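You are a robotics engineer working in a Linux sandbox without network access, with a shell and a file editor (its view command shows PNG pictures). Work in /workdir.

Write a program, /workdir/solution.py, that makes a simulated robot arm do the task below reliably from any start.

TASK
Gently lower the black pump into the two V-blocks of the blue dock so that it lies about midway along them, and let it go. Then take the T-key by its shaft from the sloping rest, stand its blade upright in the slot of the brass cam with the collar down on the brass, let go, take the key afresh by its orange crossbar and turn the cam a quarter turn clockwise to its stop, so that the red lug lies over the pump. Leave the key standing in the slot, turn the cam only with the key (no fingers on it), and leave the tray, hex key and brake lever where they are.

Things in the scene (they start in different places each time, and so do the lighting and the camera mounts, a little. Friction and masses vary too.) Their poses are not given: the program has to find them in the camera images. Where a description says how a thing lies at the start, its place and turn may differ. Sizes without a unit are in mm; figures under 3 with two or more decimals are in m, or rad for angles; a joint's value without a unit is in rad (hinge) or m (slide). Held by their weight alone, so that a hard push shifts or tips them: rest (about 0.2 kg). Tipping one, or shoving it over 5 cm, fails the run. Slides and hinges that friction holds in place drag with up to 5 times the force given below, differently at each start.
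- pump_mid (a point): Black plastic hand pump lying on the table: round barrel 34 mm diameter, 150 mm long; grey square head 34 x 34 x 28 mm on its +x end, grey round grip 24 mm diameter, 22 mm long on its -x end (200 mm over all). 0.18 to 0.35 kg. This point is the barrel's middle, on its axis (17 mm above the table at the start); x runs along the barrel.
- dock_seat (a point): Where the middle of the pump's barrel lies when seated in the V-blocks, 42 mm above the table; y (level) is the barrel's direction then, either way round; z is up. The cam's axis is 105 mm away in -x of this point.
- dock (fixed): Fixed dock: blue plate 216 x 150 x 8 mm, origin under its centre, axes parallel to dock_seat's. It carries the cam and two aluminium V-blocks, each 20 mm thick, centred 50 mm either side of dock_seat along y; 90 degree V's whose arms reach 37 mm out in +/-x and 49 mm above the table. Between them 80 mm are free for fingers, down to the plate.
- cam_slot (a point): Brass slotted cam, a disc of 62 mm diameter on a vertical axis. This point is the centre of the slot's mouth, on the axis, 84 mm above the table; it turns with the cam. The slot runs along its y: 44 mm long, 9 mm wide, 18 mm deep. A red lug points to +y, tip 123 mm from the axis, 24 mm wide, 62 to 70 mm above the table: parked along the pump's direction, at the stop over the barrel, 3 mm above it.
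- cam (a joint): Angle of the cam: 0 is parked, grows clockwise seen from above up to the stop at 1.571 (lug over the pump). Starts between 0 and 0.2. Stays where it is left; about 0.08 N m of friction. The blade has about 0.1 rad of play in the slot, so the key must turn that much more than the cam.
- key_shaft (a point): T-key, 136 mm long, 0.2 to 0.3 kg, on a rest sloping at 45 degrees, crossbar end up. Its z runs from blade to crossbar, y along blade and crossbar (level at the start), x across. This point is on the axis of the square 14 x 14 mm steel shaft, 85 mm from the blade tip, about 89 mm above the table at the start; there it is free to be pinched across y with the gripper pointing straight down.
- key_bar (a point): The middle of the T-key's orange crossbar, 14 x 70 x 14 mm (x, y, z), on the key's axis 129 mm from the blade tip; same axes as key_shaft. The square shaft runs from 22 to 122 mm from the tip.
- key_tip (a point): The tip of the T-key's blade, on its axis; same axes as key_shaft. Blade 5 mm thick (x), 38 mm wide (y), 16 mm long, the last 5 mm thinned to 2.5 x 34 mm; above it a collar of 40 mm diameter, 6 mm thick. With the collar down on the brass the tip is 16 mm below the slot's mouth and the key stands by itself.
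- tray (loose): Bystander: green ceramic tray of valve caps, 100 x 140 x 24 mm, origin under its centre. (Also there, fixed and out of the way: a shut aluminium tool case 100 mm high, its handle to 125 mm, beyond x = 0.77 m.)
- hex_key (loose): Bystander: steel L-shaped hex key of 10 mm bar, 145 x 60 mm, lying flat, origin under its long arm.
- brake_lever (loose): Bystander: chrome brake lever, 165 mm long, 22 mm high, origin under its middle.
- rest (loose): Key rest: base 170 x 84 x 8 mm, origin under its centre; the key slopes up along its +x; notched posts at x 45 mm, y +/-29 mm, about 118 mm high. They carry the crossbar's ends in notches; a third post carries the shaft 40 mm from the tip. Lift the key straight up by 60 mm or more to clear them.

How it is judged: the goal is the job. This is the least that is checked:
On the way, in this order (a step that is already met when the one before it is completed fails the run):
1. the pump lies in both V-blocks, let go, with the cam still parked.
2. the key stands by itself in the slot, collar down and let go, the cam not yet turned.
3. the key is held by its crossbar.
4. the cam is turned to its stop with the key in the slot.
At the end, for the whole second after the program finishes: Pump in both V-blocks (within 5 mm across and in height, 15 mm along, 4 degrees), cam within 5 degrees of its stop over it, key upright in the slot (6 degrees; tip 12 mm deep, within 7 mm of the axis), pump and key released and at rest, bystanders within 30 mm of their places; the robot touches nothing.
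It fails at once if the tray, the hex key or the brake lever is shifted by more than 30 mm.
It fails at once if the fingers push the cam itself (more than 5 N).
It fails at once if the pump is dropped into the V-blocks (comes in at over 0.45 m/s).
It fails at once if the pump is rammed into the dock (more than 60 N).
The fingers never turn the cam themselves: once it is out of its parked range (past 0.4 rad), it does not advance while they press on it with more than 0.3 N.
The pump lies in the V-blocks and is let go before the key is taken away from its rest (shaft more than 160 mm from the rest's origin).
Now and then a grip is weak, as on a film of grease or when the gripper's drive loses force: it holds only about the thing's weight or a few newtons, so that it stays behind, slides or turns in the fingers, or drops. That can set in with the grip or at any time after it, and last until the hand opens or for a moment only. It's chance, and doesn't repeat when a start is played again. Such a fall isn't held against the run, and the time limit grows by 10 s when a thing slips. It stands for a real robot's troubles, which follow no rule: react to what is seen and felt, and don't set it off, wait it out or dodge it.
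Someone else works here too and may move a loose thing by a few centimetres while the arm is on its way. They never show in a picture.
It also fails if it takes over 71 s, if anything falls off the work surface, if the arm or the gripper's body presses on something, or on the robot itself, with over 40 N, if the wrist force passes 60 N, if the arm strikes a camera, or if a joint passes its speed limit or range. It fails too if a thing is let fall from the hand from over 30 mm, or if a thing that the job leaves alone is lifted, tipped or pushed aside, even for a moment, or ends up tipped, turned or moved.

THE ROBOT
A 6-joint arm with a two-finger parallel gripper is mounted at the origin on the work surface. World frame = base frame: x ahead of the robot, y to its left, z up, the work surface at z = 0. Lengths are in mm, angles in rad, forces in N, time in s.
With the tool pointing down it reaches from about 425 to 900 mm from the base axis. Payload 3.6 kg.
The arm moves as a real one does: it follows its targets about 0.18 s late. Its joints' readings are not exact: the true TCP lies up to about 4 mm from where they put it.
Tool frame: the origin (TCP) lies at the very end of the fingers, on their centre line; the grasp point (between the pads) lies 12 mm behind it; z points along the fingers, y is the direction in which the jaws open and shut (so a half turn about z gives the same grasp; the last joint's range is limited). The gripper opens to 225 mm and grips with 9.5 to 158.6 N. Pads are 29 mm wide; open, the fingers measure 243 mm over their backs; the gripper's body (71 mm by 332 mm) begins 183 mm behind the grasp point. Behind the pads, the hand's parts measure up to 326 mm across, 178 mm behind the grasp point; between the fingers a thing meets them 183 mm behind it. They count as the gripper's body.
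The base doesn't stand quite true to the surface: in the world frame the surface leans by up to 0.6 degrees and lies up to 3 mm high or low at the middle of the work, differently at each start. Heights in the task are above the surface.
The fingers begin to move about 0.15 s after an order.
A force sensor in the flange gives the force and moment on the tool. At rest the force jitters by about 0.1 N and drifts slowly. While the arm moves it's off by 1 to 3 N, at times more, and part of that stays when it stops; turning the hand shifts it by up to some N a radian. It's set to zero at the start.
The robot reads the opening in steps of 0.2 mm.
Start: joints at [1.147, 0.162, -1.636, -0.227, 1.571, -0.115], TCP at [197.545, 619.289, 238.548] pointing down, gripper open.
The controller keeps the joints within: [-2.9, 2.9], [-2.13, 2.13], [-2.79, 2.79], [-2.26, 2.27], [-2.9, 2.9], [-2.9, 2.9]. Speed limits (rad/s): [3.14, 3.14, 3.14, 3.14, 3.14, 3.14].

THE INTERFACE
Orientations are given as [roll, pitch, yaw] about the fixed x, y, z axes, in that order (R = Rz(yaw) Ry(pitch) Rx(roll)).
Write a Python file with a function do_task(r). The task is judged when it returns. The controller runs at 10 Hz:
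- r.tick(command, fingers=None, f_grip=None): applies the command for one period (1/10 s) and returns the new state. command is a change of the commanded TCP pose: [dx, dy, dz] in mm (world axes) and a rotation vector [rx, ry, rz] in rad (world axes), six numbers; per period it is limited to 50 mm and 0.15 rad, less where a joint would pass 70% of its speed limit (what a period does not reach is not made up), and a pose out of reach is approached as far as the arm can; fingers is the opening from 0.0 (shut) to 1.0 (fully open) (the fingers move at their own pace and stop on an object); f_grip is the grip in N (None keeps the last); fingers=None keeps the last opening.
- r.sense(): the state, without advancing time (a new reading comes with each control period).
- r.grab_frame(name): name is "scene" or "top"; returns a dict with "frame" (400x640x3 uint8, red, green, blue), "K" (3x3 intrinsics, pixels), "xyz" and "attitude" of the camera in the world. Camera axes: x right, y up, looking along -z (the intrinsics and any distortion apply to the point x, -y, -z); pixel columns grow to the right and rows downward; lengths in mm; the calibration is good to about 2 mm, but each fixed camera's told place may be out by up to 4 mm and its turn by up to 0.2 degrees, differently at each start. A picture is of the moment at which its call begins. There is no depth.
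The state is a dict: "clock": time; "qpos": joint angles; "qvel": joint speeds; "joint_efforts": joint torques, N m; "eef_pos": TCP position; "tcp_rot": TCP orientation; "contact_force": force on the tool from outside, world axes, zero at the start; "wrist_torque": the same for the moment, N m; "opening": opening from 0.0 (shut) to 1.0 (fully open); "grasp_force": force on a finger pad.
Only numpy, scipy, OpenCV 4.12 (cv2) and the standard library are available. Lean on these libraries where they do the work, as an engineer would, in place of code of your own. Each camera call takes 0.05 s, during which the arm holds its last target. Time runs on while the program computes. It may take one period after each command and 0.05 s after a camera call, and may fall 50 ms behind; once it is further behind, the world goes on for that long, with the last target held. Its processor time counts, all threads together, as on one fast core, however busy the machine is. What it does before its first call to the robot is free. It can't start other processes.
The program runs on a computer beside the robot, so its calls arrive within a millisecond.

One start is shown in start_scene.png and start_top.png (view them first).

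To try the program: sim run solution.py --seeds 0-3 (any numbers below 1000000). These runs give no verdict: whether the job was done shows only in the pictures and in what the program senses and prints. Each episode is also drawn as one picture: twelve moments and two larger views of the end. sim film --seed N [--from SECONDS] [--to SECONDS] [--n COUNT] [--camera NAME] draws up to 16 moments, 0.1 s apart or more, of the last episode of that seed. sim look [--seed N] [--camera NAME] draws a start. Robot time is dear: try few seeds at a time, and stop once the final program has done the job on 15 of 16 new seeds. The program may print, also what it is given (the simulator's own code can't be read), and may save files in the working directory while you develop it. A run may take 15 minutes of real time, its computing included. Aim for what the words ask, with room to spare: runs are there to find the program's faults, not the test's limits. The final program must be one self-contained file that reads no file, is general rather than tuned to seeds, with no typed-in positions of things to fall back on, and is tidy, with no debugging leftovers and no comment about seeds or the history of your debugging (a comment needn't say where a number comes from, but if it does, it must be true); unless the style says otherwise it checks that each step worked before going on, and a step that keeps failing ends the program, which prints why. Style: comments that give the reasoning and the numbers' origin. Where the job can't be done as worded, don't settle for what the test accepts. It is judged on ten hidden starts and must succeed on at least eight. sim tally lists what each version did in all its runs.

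View /workdir/start_scene.png

View /workdir/start_top.png

```bash
cd /workdir; ls -la; sim --help; sim run --help; sim look --help; sim film --help; nproc; python3 -c "import cv2,scipy,numpy;print(cv2.__version__,scipy.__version__,numpy.__version__)"
```

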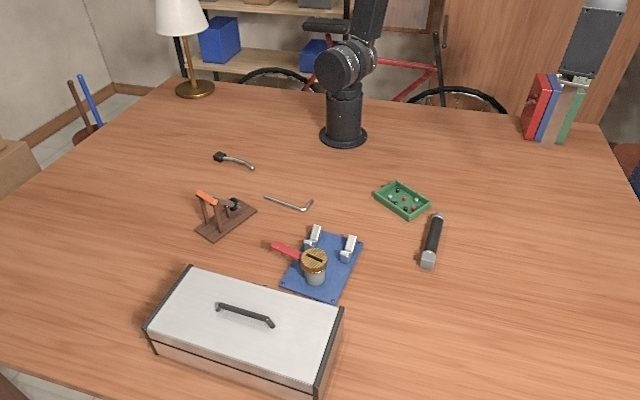

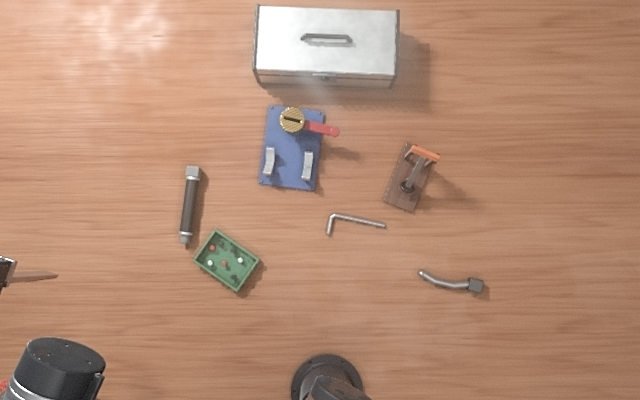

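```text
total 648
drwxr-xr-x  3 agent agent   4096 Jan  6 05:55 .
drwxr-xr-x 23 root  root    4096 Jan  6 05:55 ..
drwxr-xr-x  2 agent agent   4096 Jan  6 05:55 pics
-rw-r--r--  1 agent agent 344346 Jan  1  1970 start_scene.png
-rw-r--r--  1 agent agent 301896 Jan  1  1970 start_top.png
usage: sim [-h] {run,look,film,tally} ...

positional arguments:
  {run,look,film,tally}

options:
  -h, --help            show this help message and exit
usage: sim run [-h] [--seeds SEEDS] [--film] program

positional arguments:
  program

options:
  -h, --help     show this help message and exit
  --seeds SEEDS
  --film
usage: sim look [-h] [--seed SEED] [--camera CAMERA]

options:
  -h, --help       show this help message and exit
  --seed SEED
  --camera CAMERA
usage: sim film [-h] [--seed SEED] [--from START] [--to STOP] [--n N]
                [--camera CAMERA]

options:
  -h, --help       show this help message and exit
  --seed SEED
  --from START
  --to STOP
  --n N
  --camera CAMERA
4
4.12.0 1.16.1 2.3.5
```

```bash
cd /workdir; mkdir -p data dev; cat > dev/grab.py <<'E'
import numpy as np, pickle, os, glob, hashlib
def do_task(r):
    s=r.sense()
    d={'state':s,'top':r.grab_frame('top'),'scene':r.grab_frame('scene'),'top2':r.grab_frame('top')}
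    h=hashlib.md5(np.array(d['top']['xyz']).tobytes()).hexdigest()[:6]
    pickle.dump(d,open(f'/workdir/data/s_{h}.pkl','wb'))
    print(h,s)
    for c in('top','scene'): print({k:v for k,v in d[c].items() if k!='frame'})
E
time sim run dev/grab.py --seeds 0-11; ls data pics
```

```text
seed 0: ran (1.45 s)
  peaks (forces smoothed over 0.04 s; joint_speed as a share of its limit): {'wrist_N': 0.3, 'joint_speed': 0.0}
  printed:
    a47ad8 {'clock': 0.0, 'qpos': array([ 1.14668897,  0.16183766, -1.63627428, -0.22642089,  1.5708031 ,
           -0.11533042]), 'qvel': array([ 9.69488678e-04, -4.97540563e-04, -1.99088080e-03, -9.71529184e-04,
           -1.51888186e-03, -5.30909712e-05]), 'joint_efforts': array([-3.78176840e-02, -5.11556761e+01,  4.59116898e+01, -1.11047373e+01,
           -3.78280112e-02,  2.37273426e-02]), 'eef_pos': array([197.42851213, 619.01742244, 238.04701333]), 'tcp_rot': array([-3.14148297e+00,  8.87991446e-04,  1.26201944e+00]), 'contact_force': array([0., 0., 0.]), 'wrist_torque': array([-6.66503297e-05, -9.37791432e-04,  5.67279790e-04]), 'grasp_force': 0.0, 'opening': 0.999933291826025}
    {'K': array([[470.38331669,   0.        , 317.24350709],
           [  0.        , 470.38331669, 202.85312148],
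           [  0.        ,   0.        ,   1.        ]]), 'xyz': array([ 366.77530059,   -4.8594045 , 1232.65885222]), 'attitude': array([ 0.10363758,  0.0033718 , -1.57671752])}
    {'K': array([[393.08293556,   0.        , 314.1359767 ],
           [  0.        , 393.08293556, 192.68900922],
           [  0.        ,   0.        ,   1.        ]]), 'xyz': array([1260.70914071,  237.1539291 ,  804.85471379]), 'attitude': array([ 0.85366814, -0.01135702,  1.85659403])}
seed 1: ran (1.45 s)
  peaks (forces smoothed over 0.04 s; joint_speed as a share of its limit): {'wrist_N': 0.29, 'joint_speed': 0.0}
  printed:
    6d4816 {'clock': 0.0, 'qpos': array([ 1.14670719,  0.1618486 , -1.63629192, -0.22643435,  1.57080979,
           -0.11529295]), 'qvel': array([-0.00042755,  0.00050104, -0.00102998,  0.00020551,  0.00229371,
            0.00166479]), 'joint_efforts': array([-3.75587708e-01, -5.07748429e+01,  4.60045945e+01, -1.11357217e+01,
            4.66485850e-03,  5.50765578e-02]), 'eef_pos': array([197.41344429, 619.01894228, 238.03301861]), 'tcp_rot': array([-3.14147461e+00,  9.02256760e-04,  1.26200019e+00]), 'contact_force': array([0., 0., 0.]), 'wrist_torque': array([0.01086954, 0.00724594, 0.00409576]), 'grasp_force': 0.0, 'opening': 0.999933291826025}
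    {'K': array([[470.38331669,   0.        , 317.24350709],
           [  0.        , 470.38331669, 202.85312148],
           [  0.        ,   0.        ,   1.        ]]), 'xyz': array([ 361.91072253,   12.50635353, 1253.55210886]), 'attitude': array([ 1.04825601e-01,  9.56820047e-04, -1.59095320e+00])}
    {'K': array([[393.08293556,   0.        , 314.1359767 ],
           [  0.        , 393.08293556, 192.68900922],
           [  0.        ,   0.        ,   1.        ]]), 'xyz': array([1268.79319694,  220.04880676,  757.81222536]), 'attitude': array([ 0.88197937, -0.00838486,  1.8195645 ])}
seed 2: ran (1.45 s)
  peaks (forces smoothed over 0.04 s; joint_speed as a share of its limit): {'wrist_N': 0.3, 'joint_speed': 0.0}
  printed:
    65dcec {'clock': 0.0, 'qpos': array([ 1.14672127,  0.16185173, -1.63629986, -0.22642262,  1.57079105,
           -0.11528153]), 'qvel': array([-0.00033151, -0.00074706,  0.00071603,  0.0002576 ,  0.00098209,
           -0.00151029]), 'joint_efforts': array([ 4.36035207e-02, -5.13890562e+01,  4.07139512e+01, -1.10958897e+01,
           -2.69649558e-02, -4.22535716e-02]), 'eef_pos': array([197.40790528, 619.01109145, 238.02360074]), 'tcp_rot': array([-3.14149062e+00,  9.27067081e-04,  1.26200285e+00]), 'contact_force': array([0., 0., 0.]), 'wrist_torque': array([-0.00016686,  0.00157911,  0.00119079]), 'grasp_force': 0.0, 'opening': 0.999933291826025}
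    {'K': array([[470.38331669,   0.        , 317.24350709],
           [  0.        , 470.38331669, 202.85312148],
           [  0.        ,   0.        ,   1.        ]]), 'xyz': array([ 358.99743377,   21.02108938, 1255.051068  ]), 'attitude': array([ 0.10923059, -0.01994376, -1.55595616])}
    {'K': array([[393.08293556,   0.        , 314.1359767 ],
           [  0.        , 393.08293556, 192.68900922],
           [  0.        ,   0.        ,   1.        ]]), 'xyz': array([1279.12367819,  240.69474406,  791.22151536]), 'attitude': array([0.86276089, 0.01269953, 1.85697589])}
seed 3: ran (1.45 s)
  peaks (forces smoothed over 0.04 s; joint_speed as a share of its limit): {'wrist_N': 0.27, 'joint_speed': 0.0}
  printed:
    47aa24 {'clock': 0.0, 'qpos': array([ 1.14670267,  0.16184902, -1.63629792, -0.22642378,  1.57082019,
           -0.11530063]), 'qvel': array([-0.00100448,  0.00089858, -0.00052087,  0.00060951, -0.00030274,
           -0.00107337]), 'joint_efforts': array([ 4.65278515e-01, -5.14584217e+01,  4.58577807e+01, -1.10319312e+01,
            4.31708255e-02, -8.46217902e-03]), 'eef_pos': array([197.40972796, 619.01340714, 238.02674865]), 'tcp_rot': array([-3.14146232e+00,  9.17936864e-04,  1.26200334e+00]), 'contact_force': array([0., 0., 0.]), 'wrist_torque': array([-0.00855698,  0.00134026,  0.0065232 ]), 'grasp_force': 0.0, 'opening': 0.999933291826025}
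    {'K': array([[470.38331669,   0.        , 317.24350709],
           [  0.        , 470.38331669, 202.85312148],
           [  0.        ,   0.        ,   1.        ]]), 'xyz': array([ 362.00891448,    9.19468591, 1253.63741116]), 'attitude': array([ 0.08846966,  0.01204761, -1.54739507])}
    {'K': array([[393.08293556,   0.        , 314.1359767 ],
           [  0.        , 393.08293556, 192.68900922],
           [  0.        ,   0.        ,   1.        ]]), 'xyz': array([1271.21972545,  228.00157848,  796.11508566]), 'attitude': array([0.85183671, 0.00581463, 1.84764826])}
seed 4: ran (1.45 s)
  peaks (forces smoothed over 0.04 s; joint_speed as a share of its limit): {'wrist_N': 0.28, 'joint_speed': 0.0}
  printed:
    ac59ca {'clock': 0.0, 'qpos': array([ 1.14670897,  0.16184924, -1.63630129, -0.22641166,  1.57081121,
           -0.1153014 ]), 'qvel': array([-0.00033444,  0.00057854, -0.0003695 , -0.0007218 , -0.0008615 ,
            0.00019303]), 'joint_efforts': array([-2.58376900e-01, -5.08671166e+01,  4.08138627e+01, -1.11229288e+01,
           -9.53973376e-02, -3.19662581e-02]), 'eef_pos': array([197.40642018, 619.00749471, 238.0217549 ]), 'tcp_rot': array([-3.14146944e+00,  9.34564432e-04,  1.26201042e+00]), 'contact_force': array([0., 0., 0.]), 'wrist_torque': array([ 0.00151794, -0.00283906,  0.01328539]), 'grasp_force': 0.0, 'opening': 0.999933291826025}
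    {'K': array([[470.38331669,   0.        , 317.24350709],
           [  0.        , 470.38331669, 202.85312148],
           [  0.        ,   0.        ,   1.        ]]), 'xyz': array([3.59575644e+02, 1.22830042e+00, 1.26066462e+03]), 'attitude': array([ 0.11043899,  0.01251764, -1.55756067])}
    {'K': array([[393.08293556,   0.        , 314.1359767 ],
           [  0.        , 393.08293556, 192.68900922],
           [  0.        ,   0.        ,   1.        ]]), 'xyz': array([1281.49947422,  257.36184756,  785.69853977]), 'attitude': array([0.89063675, 0.00698047, 1.83659018])}
seed 5: ran (1.45 s)
  peaks (forces smoothed over 0.04 s; joint_speed as a share of its limit): {'wrist_N': 0.29, 'joint_speed': 0.0}
  printed:
    9c1415 {'clock': 0.0, 'qpos': array([ 1.14671043,  0.16183696, -1.6363066 , -0.2264459 ,  1.5708134 ,
           -0.1153191 ]), 'qvel': array([ 4.72827726e-04,  2.09721034e-03, -7.81701885e-04, -1.90524802e-03,
            6.47659138e-04, -4.64235534e-05]), 'joint_efforts': array([-8.35244171e-02, -5.15779524e+01,  4.06297190e+01, -1.10427348e+01,
           -1.06798341e-01,  2.75758500e-02]), 'eef_pos': array([197.40939966, 619.01845177, 238.03485035]), 'tcp_rot': array([-3.14147199e+00,  8.93389314e-04,  1.26202957e+00]), 'contact_force': array([0., 0., 0.]), 'wrist_torque': array([-0.01278574, -0.00449689, -0.0010908 ]), 'grasp_force': 0.0, 'opening': 0.999933291826025}
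    {'K': array([[470.38331669,   0.        , 317.24350709],
           [  0.        , 470.38331669, 202.85312148],
           [  0.        ,   0.        ,   1.        ]]), 'xyz': array([ 360.67508306,   13.62894975, 1243.25029051]), 'attitude': array([ 0.09856101, -0.00868424, -1.58562071])}
    {'K': array([[393.08293556,   0.        , 314.1359767 ],
           [  0.        , 393.08293556, 192.68900922],
           [  0.        ,   0.        ,   1.        ]]), 'xyz': array([1266.08863539,  221.38946429,  788.5719272 ]), 'attitude': array([ 0.86193383, -0.02575945,  1.86578862])}
seed 6: ran (1.45 s)
  peaks (forces smoothed over 0.04 s; joint_speed as a share of its limit): {'wrist_N': 0.28, 'joint_speed': 0.0}
  printed:
    88ba6d {'clock': 0.0, 'qpos': array([ 1.14669101,  0.16183246, -1.63629159, -0.22642957,  1.57078939,
           -0.11528411]), 'qvel': array([-0.0008239 ,  0.00175231,  0.00016769, -0.00101195, -0.00082606,
            0.00078168]), 'joint_efforts': array([-3.78602800e-01, -5.10103957e+01,  4.59487159e+01, -1.10556057e+01,
            1.55161938e-03,  2.66155074e-02]), 'eef_pos': array([197.4302492 , 619.01155788, 238.04247807]), 'tcp_rot': array([-3.14149623e+00,  8.92987820e-04,  1.26197517e+00]), 'contact_force': array([0., 0., 0.]), 'wrist_torque': array([ 0.00158142, -0.00855642,  0.00589997]), 'grasp_force': 0.0, 'opening': 0.999933291826025}
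    {'K': array([[470.38331669,   0.        , 317.24350709],
           [  0.        , 470.38331669, 202.85312148],
           [  0.        ,   0.        ,   1.        ]]), 'xyz': array([ 397.3807902 ,   -4.35039663, 1247.98913223]), 'attitude': array([ 7.96278095e-02,  9.33021435e-05, -1.55886198e+00])}
    {'K': array([[393.08293556,   0.        , 314.1359767 ],
           [  0.        , 393.08293556, 192.68900922],
           [  0.        ,   0.        ,   1.        ]]), 'xyz': array([1267.4102494 ,  232.76801236,  791.06137179]), 'attitude': array([ 0.86482409, -0.00510657,  1.83528754])}
seed 7: ran (1.45 s)
  peaks (forces smoothed over 0.04 s; joint_speed as a share of its limit): {'wrist_N': 0.29, 'joint_speed': 0.0}
  printed:
    002d73 {'clock': 0.0, 'qpos': array([ 1.14669053,  0.16185289, -1.63629684, -0.22645158,  1.57080826,
           -0.11531486]), 'qvel': array([-7.09856201e-04,  1.81855596e-04,  2.47281369e-04, -5.08058218e-05,
            1.43775231e-03, -1.15012761e-03]), 'joint_efforts': array([  0.17020337, -60.25163911,  45.8186857 , -10.95160042,
            -0.06194243,  -0.0817302 ]), 'eef_pos': array([197.42603323, 619.01924768, 238.03155827]), 'tcp_rot': array([-3.14147703e+00,  8.94467584e-04,  1.26200544e+00]), 'contact_force': array([0., 0., 0.]), 'wrist_torque': array([ 0.0100831 , -0.00351454, -0.00930976]), 'grasp_force': 0.0, 'opening': 0.999933291826025}
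    {'K': array([[470.38331669,   0.        , 317.24350709],
           [  0.        , 470.38331669, 202.85312148],
           [  0.        ,   0.        ,   1.        ]]), 'xyz': array([ 343.03625194,   -6.59246597, 1236.86750166]), 'attitude': array([ 0.11977401,  0.02142755, -1.54186918])}
    {'K': array([[393.08293556,   0.        , 314.1359767 ],
           [  0.        , 393.08293556, 192.68900922],
           [  0.        ,   0.        ,   1.        ]]), 'xyz': array([1251.75303395,  216.56875607,  769.99803417]), 'attitude': array([0.86576076, 0.01384062, 1.83583699])}
seed 8: ran (1.45 s)
  peaks (forces smoothed over 0.04 s; joint_speed as a share of its limit): {'wrist_N': 0.29, 'joint_speed': 0.0}
  printed:
    5362ad {'clock': 0.0, 'qpos': array([ 1.14670514,  0.16184039, -1.63633119, -0.22641361,  1.57082019,
           -0.11527968]), 'qvel': array([-7.55043299e-04,  7.09537604e-04,  3.21766677e-05, -2.19409281e-04,
           -1.70724543e-04,  2.22282393e-04]), 'joint_efforts': array([-1.52217650e-01, -5.97082873e+01,  4.07078294e+01, -1.10052931e+01,
           -9.41054099e-02, -2.04799894e-02]), 'eef_pos': array([197.40034742, 618.99650741, 238.01070102]), 'tcp_rot': array([-3.14145833e+00,  9.52518760e-04,  1.26198487e+00]), 'contact_force': array([0., 0., 0.]), 'wrist_torque': array([-0.00958522,  0.00335695,  0.00203548]), 'grasp_force': 0.0, 'opening': 0.999933291826025}
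    {'K': array([[470.38331669,   0.        , 317.24350709],
           [  0.        , 470.38331669, 202.85312148],
           [  0.        ,   0.        ,   1.        ]]), 'xyz': array([ 386.8282418 ,   22.92758202, 1246.94008182]), 'attitude': array([ 0.08210151, -0.02741703, -1.54705681])}
    {'K': array([[393.08293556,   0.        , 314.1359767 ],
           [  0.        , 393.08293556, 192.68900922],
           [  0.        ,   0.        ,   1.        ]]), 'xyz': array([1295.36540444,  240.28352803,  759.73554665]), 'attitude': array([0.91801832, 0.01346428, 1.84349136])}
seed 9: ran (1.45 s)
  peaks (forces smoothed over 0.04 s; joint_speed as a share of its limit): {'wrist_N': 0.28, 'joint_speed': 0.0}
  printed:
    01cfbd {'clock': 0.0, 'qpos': array([ 1.14672373,  0.16182814, -1.63628114, -0.22639587,  1.57078885,
           -0.11529133]), 'qvel': array([-0.00135449, -0.00062767, -0.00044677,  0.00035058,  0.000286  ,
           -0.00080441]), 'joint_efforts': array([ -0.31521321, -50.73229207,  40.84527805, -11.18459081,
            -0.10042586,   0.07744051]), 'eef_pos': array([197.40688399, 619.01061089, 238.0431791 ]), 'tcp_rot': array([-3.14149459e+00,  9.11861024e-04,  1.26201511e+00]), 'contact_force': array([0., 0., 0.]), 'wrist_torque': array([ 0.00207293, -0.00513679, -0.00486047]), 'grasp_force': 0.0, 'opening': 0.999933291826025}
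    {'K': array([[470.38331669,   0.        , 317.24350709],
           [  0.        , 470.38331669, 202.85312148],
           [  0.        ,   0.        ,   1.        ]]), 'xyz': array([ 368.03902907,   15.14736262, 1256.39141129]), 'attitude': array([ 0.10568813, -0.00537834, -1.59705307])}
    {'K': array([[393.08293556,   0.        , 314.1359767 ],
           [  0.        , 393.08293556, 192.68900922],
           [  0.        ,   0.        ,   1.        ]]), 'xyz': array([1274.5148573 ,  250.32596894,  767.76294412]), 'attitude': array([ 0.88813774, -0.00269432,  1.85720907])}
seed 10: ran (1.45 s)
  peaks (forces smoothed over 0.04 s; joint_speed as a share of its limit): {'wrist_N': 0.3, 'joint_speed': 0.0}
  printed:
    db21c0 {'clock': 0.0, 'qpos': array([ 1.14670663,  0.16186463, -1.63630644, -0.22641337,  1.57081716,
           -0.11531217]), 'qvel': array([ 0.00059731,  0.00042279,  0.00172945, -0.00078241,  0.00019173,
            0.00014827]), 'joint_efforts': array([-4.10020552e-01, -5.11311435e+01,  4.07216247e+01, -1.10490146e+01,
            1.85634819e-02,  2.63011620e-03]), 'eef_pos': array([197.40477716, 619.00581291, 238.00926031]), 'tcp_rot': array([-3.14146134e+00,  9.52597205e-04,  1.26201885e+00]), 'contact_force': array([0., 0., 0.]), 'wrist_torque': array([-0.00900105,  0.0057953 ,  0.00494455]), 'grasp_force': 0.0, 'opening': 0.999933291826025}
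    {'K': array([[470.38331669,   0.        , 317.24350709],
           [  0.        , 470.38331669, 202.85312148],
           [  0.        ,   0.        ,   1.        ]]), 'xyz': array([ 3.95739231e+02, -8.44909872e-01,  1.26463493e+03]), 'attitude': array([ 0.05719035, -0.00520481, -1.54590221])}
    {'K': array([[393.08293556,   0.        , 314.1359767 ],
           [  0.        , 393.08293556, 192.68900922],
           [  0.        ,   0.        ,   1.        ]]), 'xyz': array([1269.08118217,  241.74671236,  782.74865425]), 'attitude': array([ 0.85129757, -0.0064126 ,  1.85733115])}
seed 11: ran (1.45 s)
  peaks (forces smoothed over 0.04 s; joint_speed as a share of its limit): {'wrist_N': 0.28, 'joint_speed': 0.0}
  printed:
    e1cce2 {'clock': 0.0, 'qpos': array([ 1.14671709,  0.16184445, -1.63632378, -0.22645923,  1.57081028,
           -0.11528122]), 'qvel': array([ 0.00073895, -0.00036667, -0.00182405, -0.00165186, -0.00024187,
           -0.00053848]), 'joint_efforts': array([ 2.22821966e-01, -5.10305585e+01,  4.07005399e+01, -1.10077756e+01,
            2.48482700e-02, -1.24329605e-01]), 'eef_pos': array([197.40508711, 619.01640465, 238.02332373]), 'tcp_rot': array([-3.14147381e+00,  9.05016405e-04,  1.26199835e+00]), 'contact_force': array([0., 0., 0.]), 'wrist_torque': array([ 0.00588988, -0.0108859 , -0.00972212]), 'grasp_force': 0.0, 'opening': 0.999933291826025}
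    {'K': array([[470.38331669,   0.        , 317.24350709],
           [  0.        , 470.38331669, 202.85312148],
           [  0.        ,   0.        ,   1.        ]]), 'xyz': array([ 353.6458617 ,    8.50517769, 1259.25783681]), 'attitude': array([ 0.10977264,  0.01093439, -1.57718225])}
    {'K': array([[393.08293556,   0.        , 314.1359767 ],
           [  0.        , 393.08293556, 192.68900922],
           [  0.        ,   0.        ,   1.        ]]), 'xyz': array([1252.60710507,  260.09441559,  787.10951661]), 'attitude': array([0.86615856, 0.00240333, 1.8704134 ])}
12 run
data:
s_002d73.pkl
s_01cfbd.pkl
s_47aa24.pkl
s_5362ad.pkl
s_65dcec.pkl
s_6d4816.pkl
s_88ba6d.pkl
s_9c1415.pkl
s_a47ad8.pkl
s_ac59ca.pkl
s_db21c0.pkl
s_e1cce2.pkl

pics:

real	0m27.348s
user	0m0.117s
sys	0m0.028s
```

```bash
cd /workdir; i=0; for h in a47ad8 6d4816 65dcec 47aa24 ac59ca 9c1415 88ba6d 002d73 5362ad 01cfbd db21c0 e1cce2; do mv data/s_$h.pkl data/s$i.pkl; i=$((i+1)); done
cat > dev/m.py <<'E'
import pickle,cv2,numpy as np
D=[pickle.load(open(f'data/s{i}.pkl','rb')) for i in range(12)]
for c,sl in(('top',np.s_[40:340,100:540]),('scene',np.s_[90:390,100:540])):
    im=np.vstack([np.hstack([D[r*4+k][c]['frame'][sl] for k in range(4)]) for r in range(3)])
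    cv2.imwrite(f'dev/{c}.png',im[...,::-1])
print((D[0]['top']['frame'].astype(float)-D[0]['top2']['frame']).std())
E
python3 dev/m.py
```

View /workdir/dev/top.png

View /workdir/dev/scene.png

```text
2.3017881754821023
```

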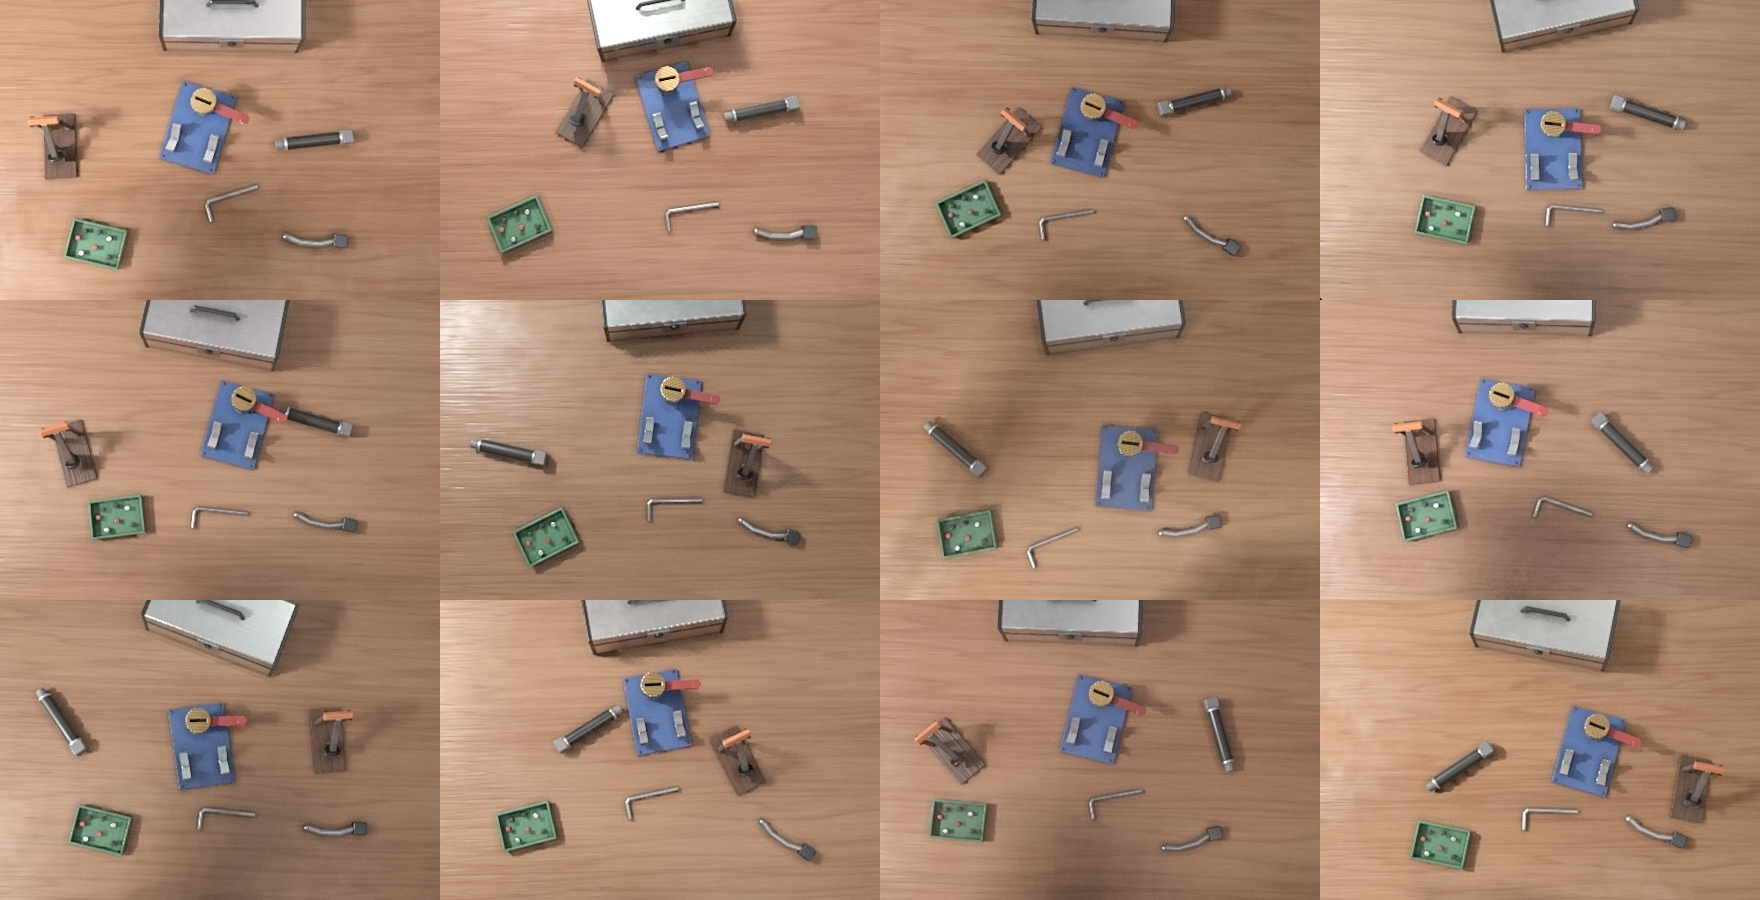

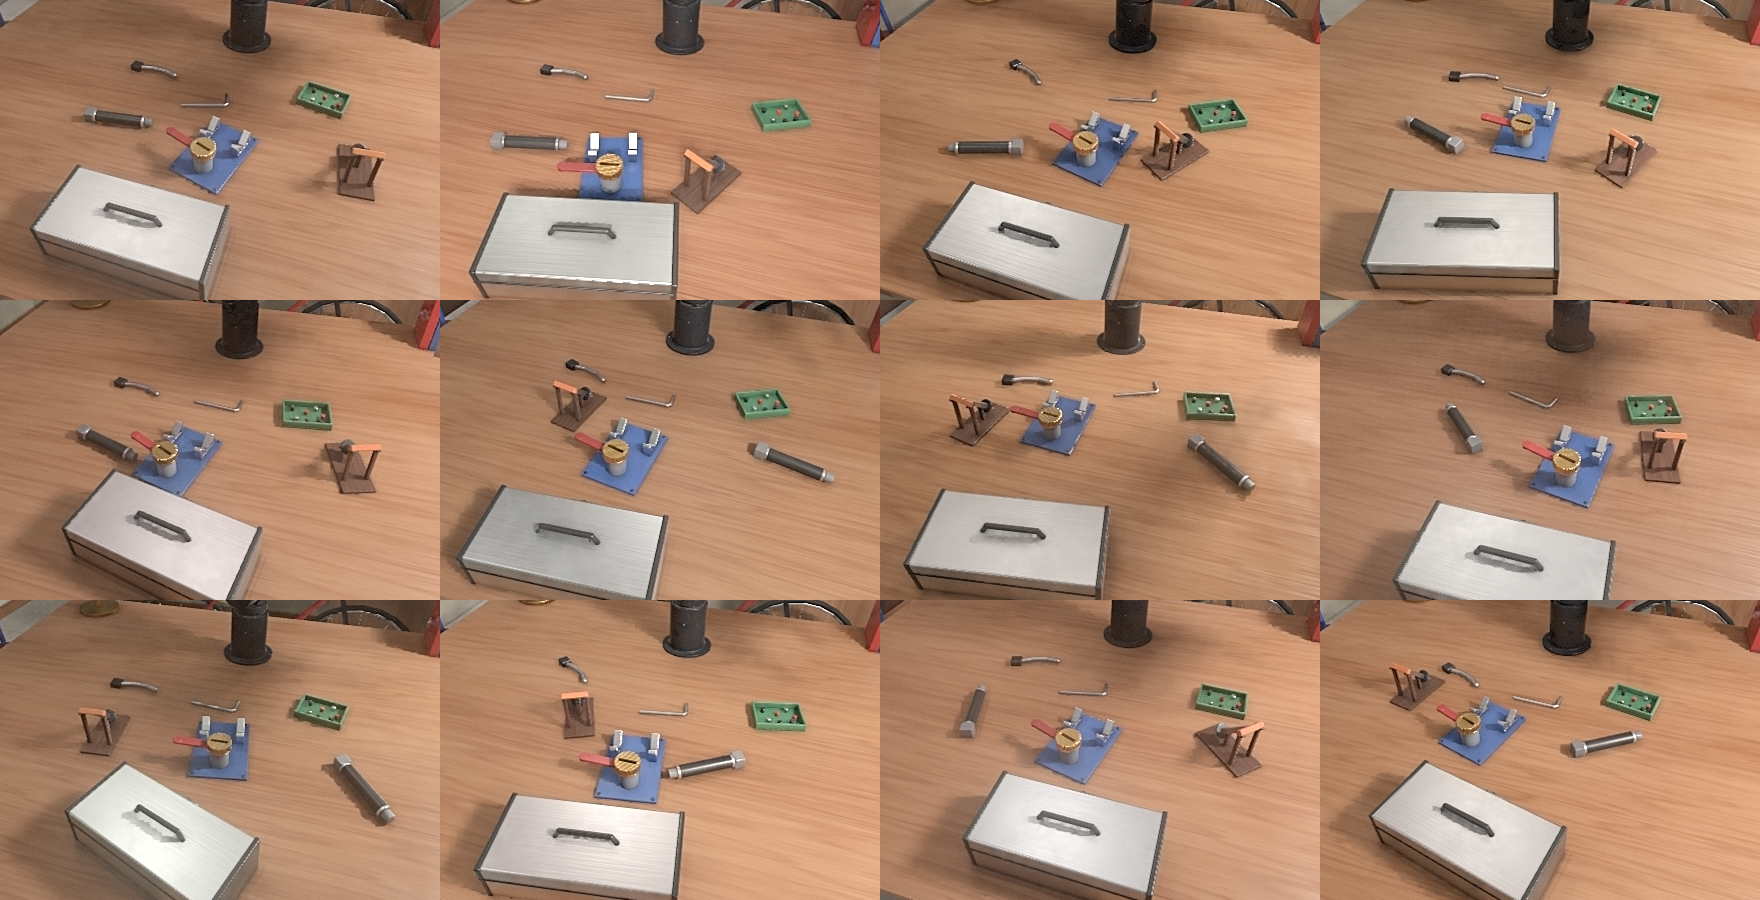

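```bash
cd /workdir; cat > dev/z.py <<'E'
import pickle,cv2,numpy as np
D=[pickle.load(open(f'data/s{i}.pkl','rb')) for i in range(12)]
def crop(i,c,x,y,w=270,h=120,k=6):
    return cv2.resize(D[i][c]['frame'][y:y+h,x:x+w],None,fx=k,fy=k,interpolation=cv2.INTER_CUBIC)
cv2.imwrite('dev/z.png',np.vstack([crop(2,'top',190,110),crop(2,'scene',160,180)])[...,::-1])
E
python3 dev/z.py
```

View /workdir/dev/z.png

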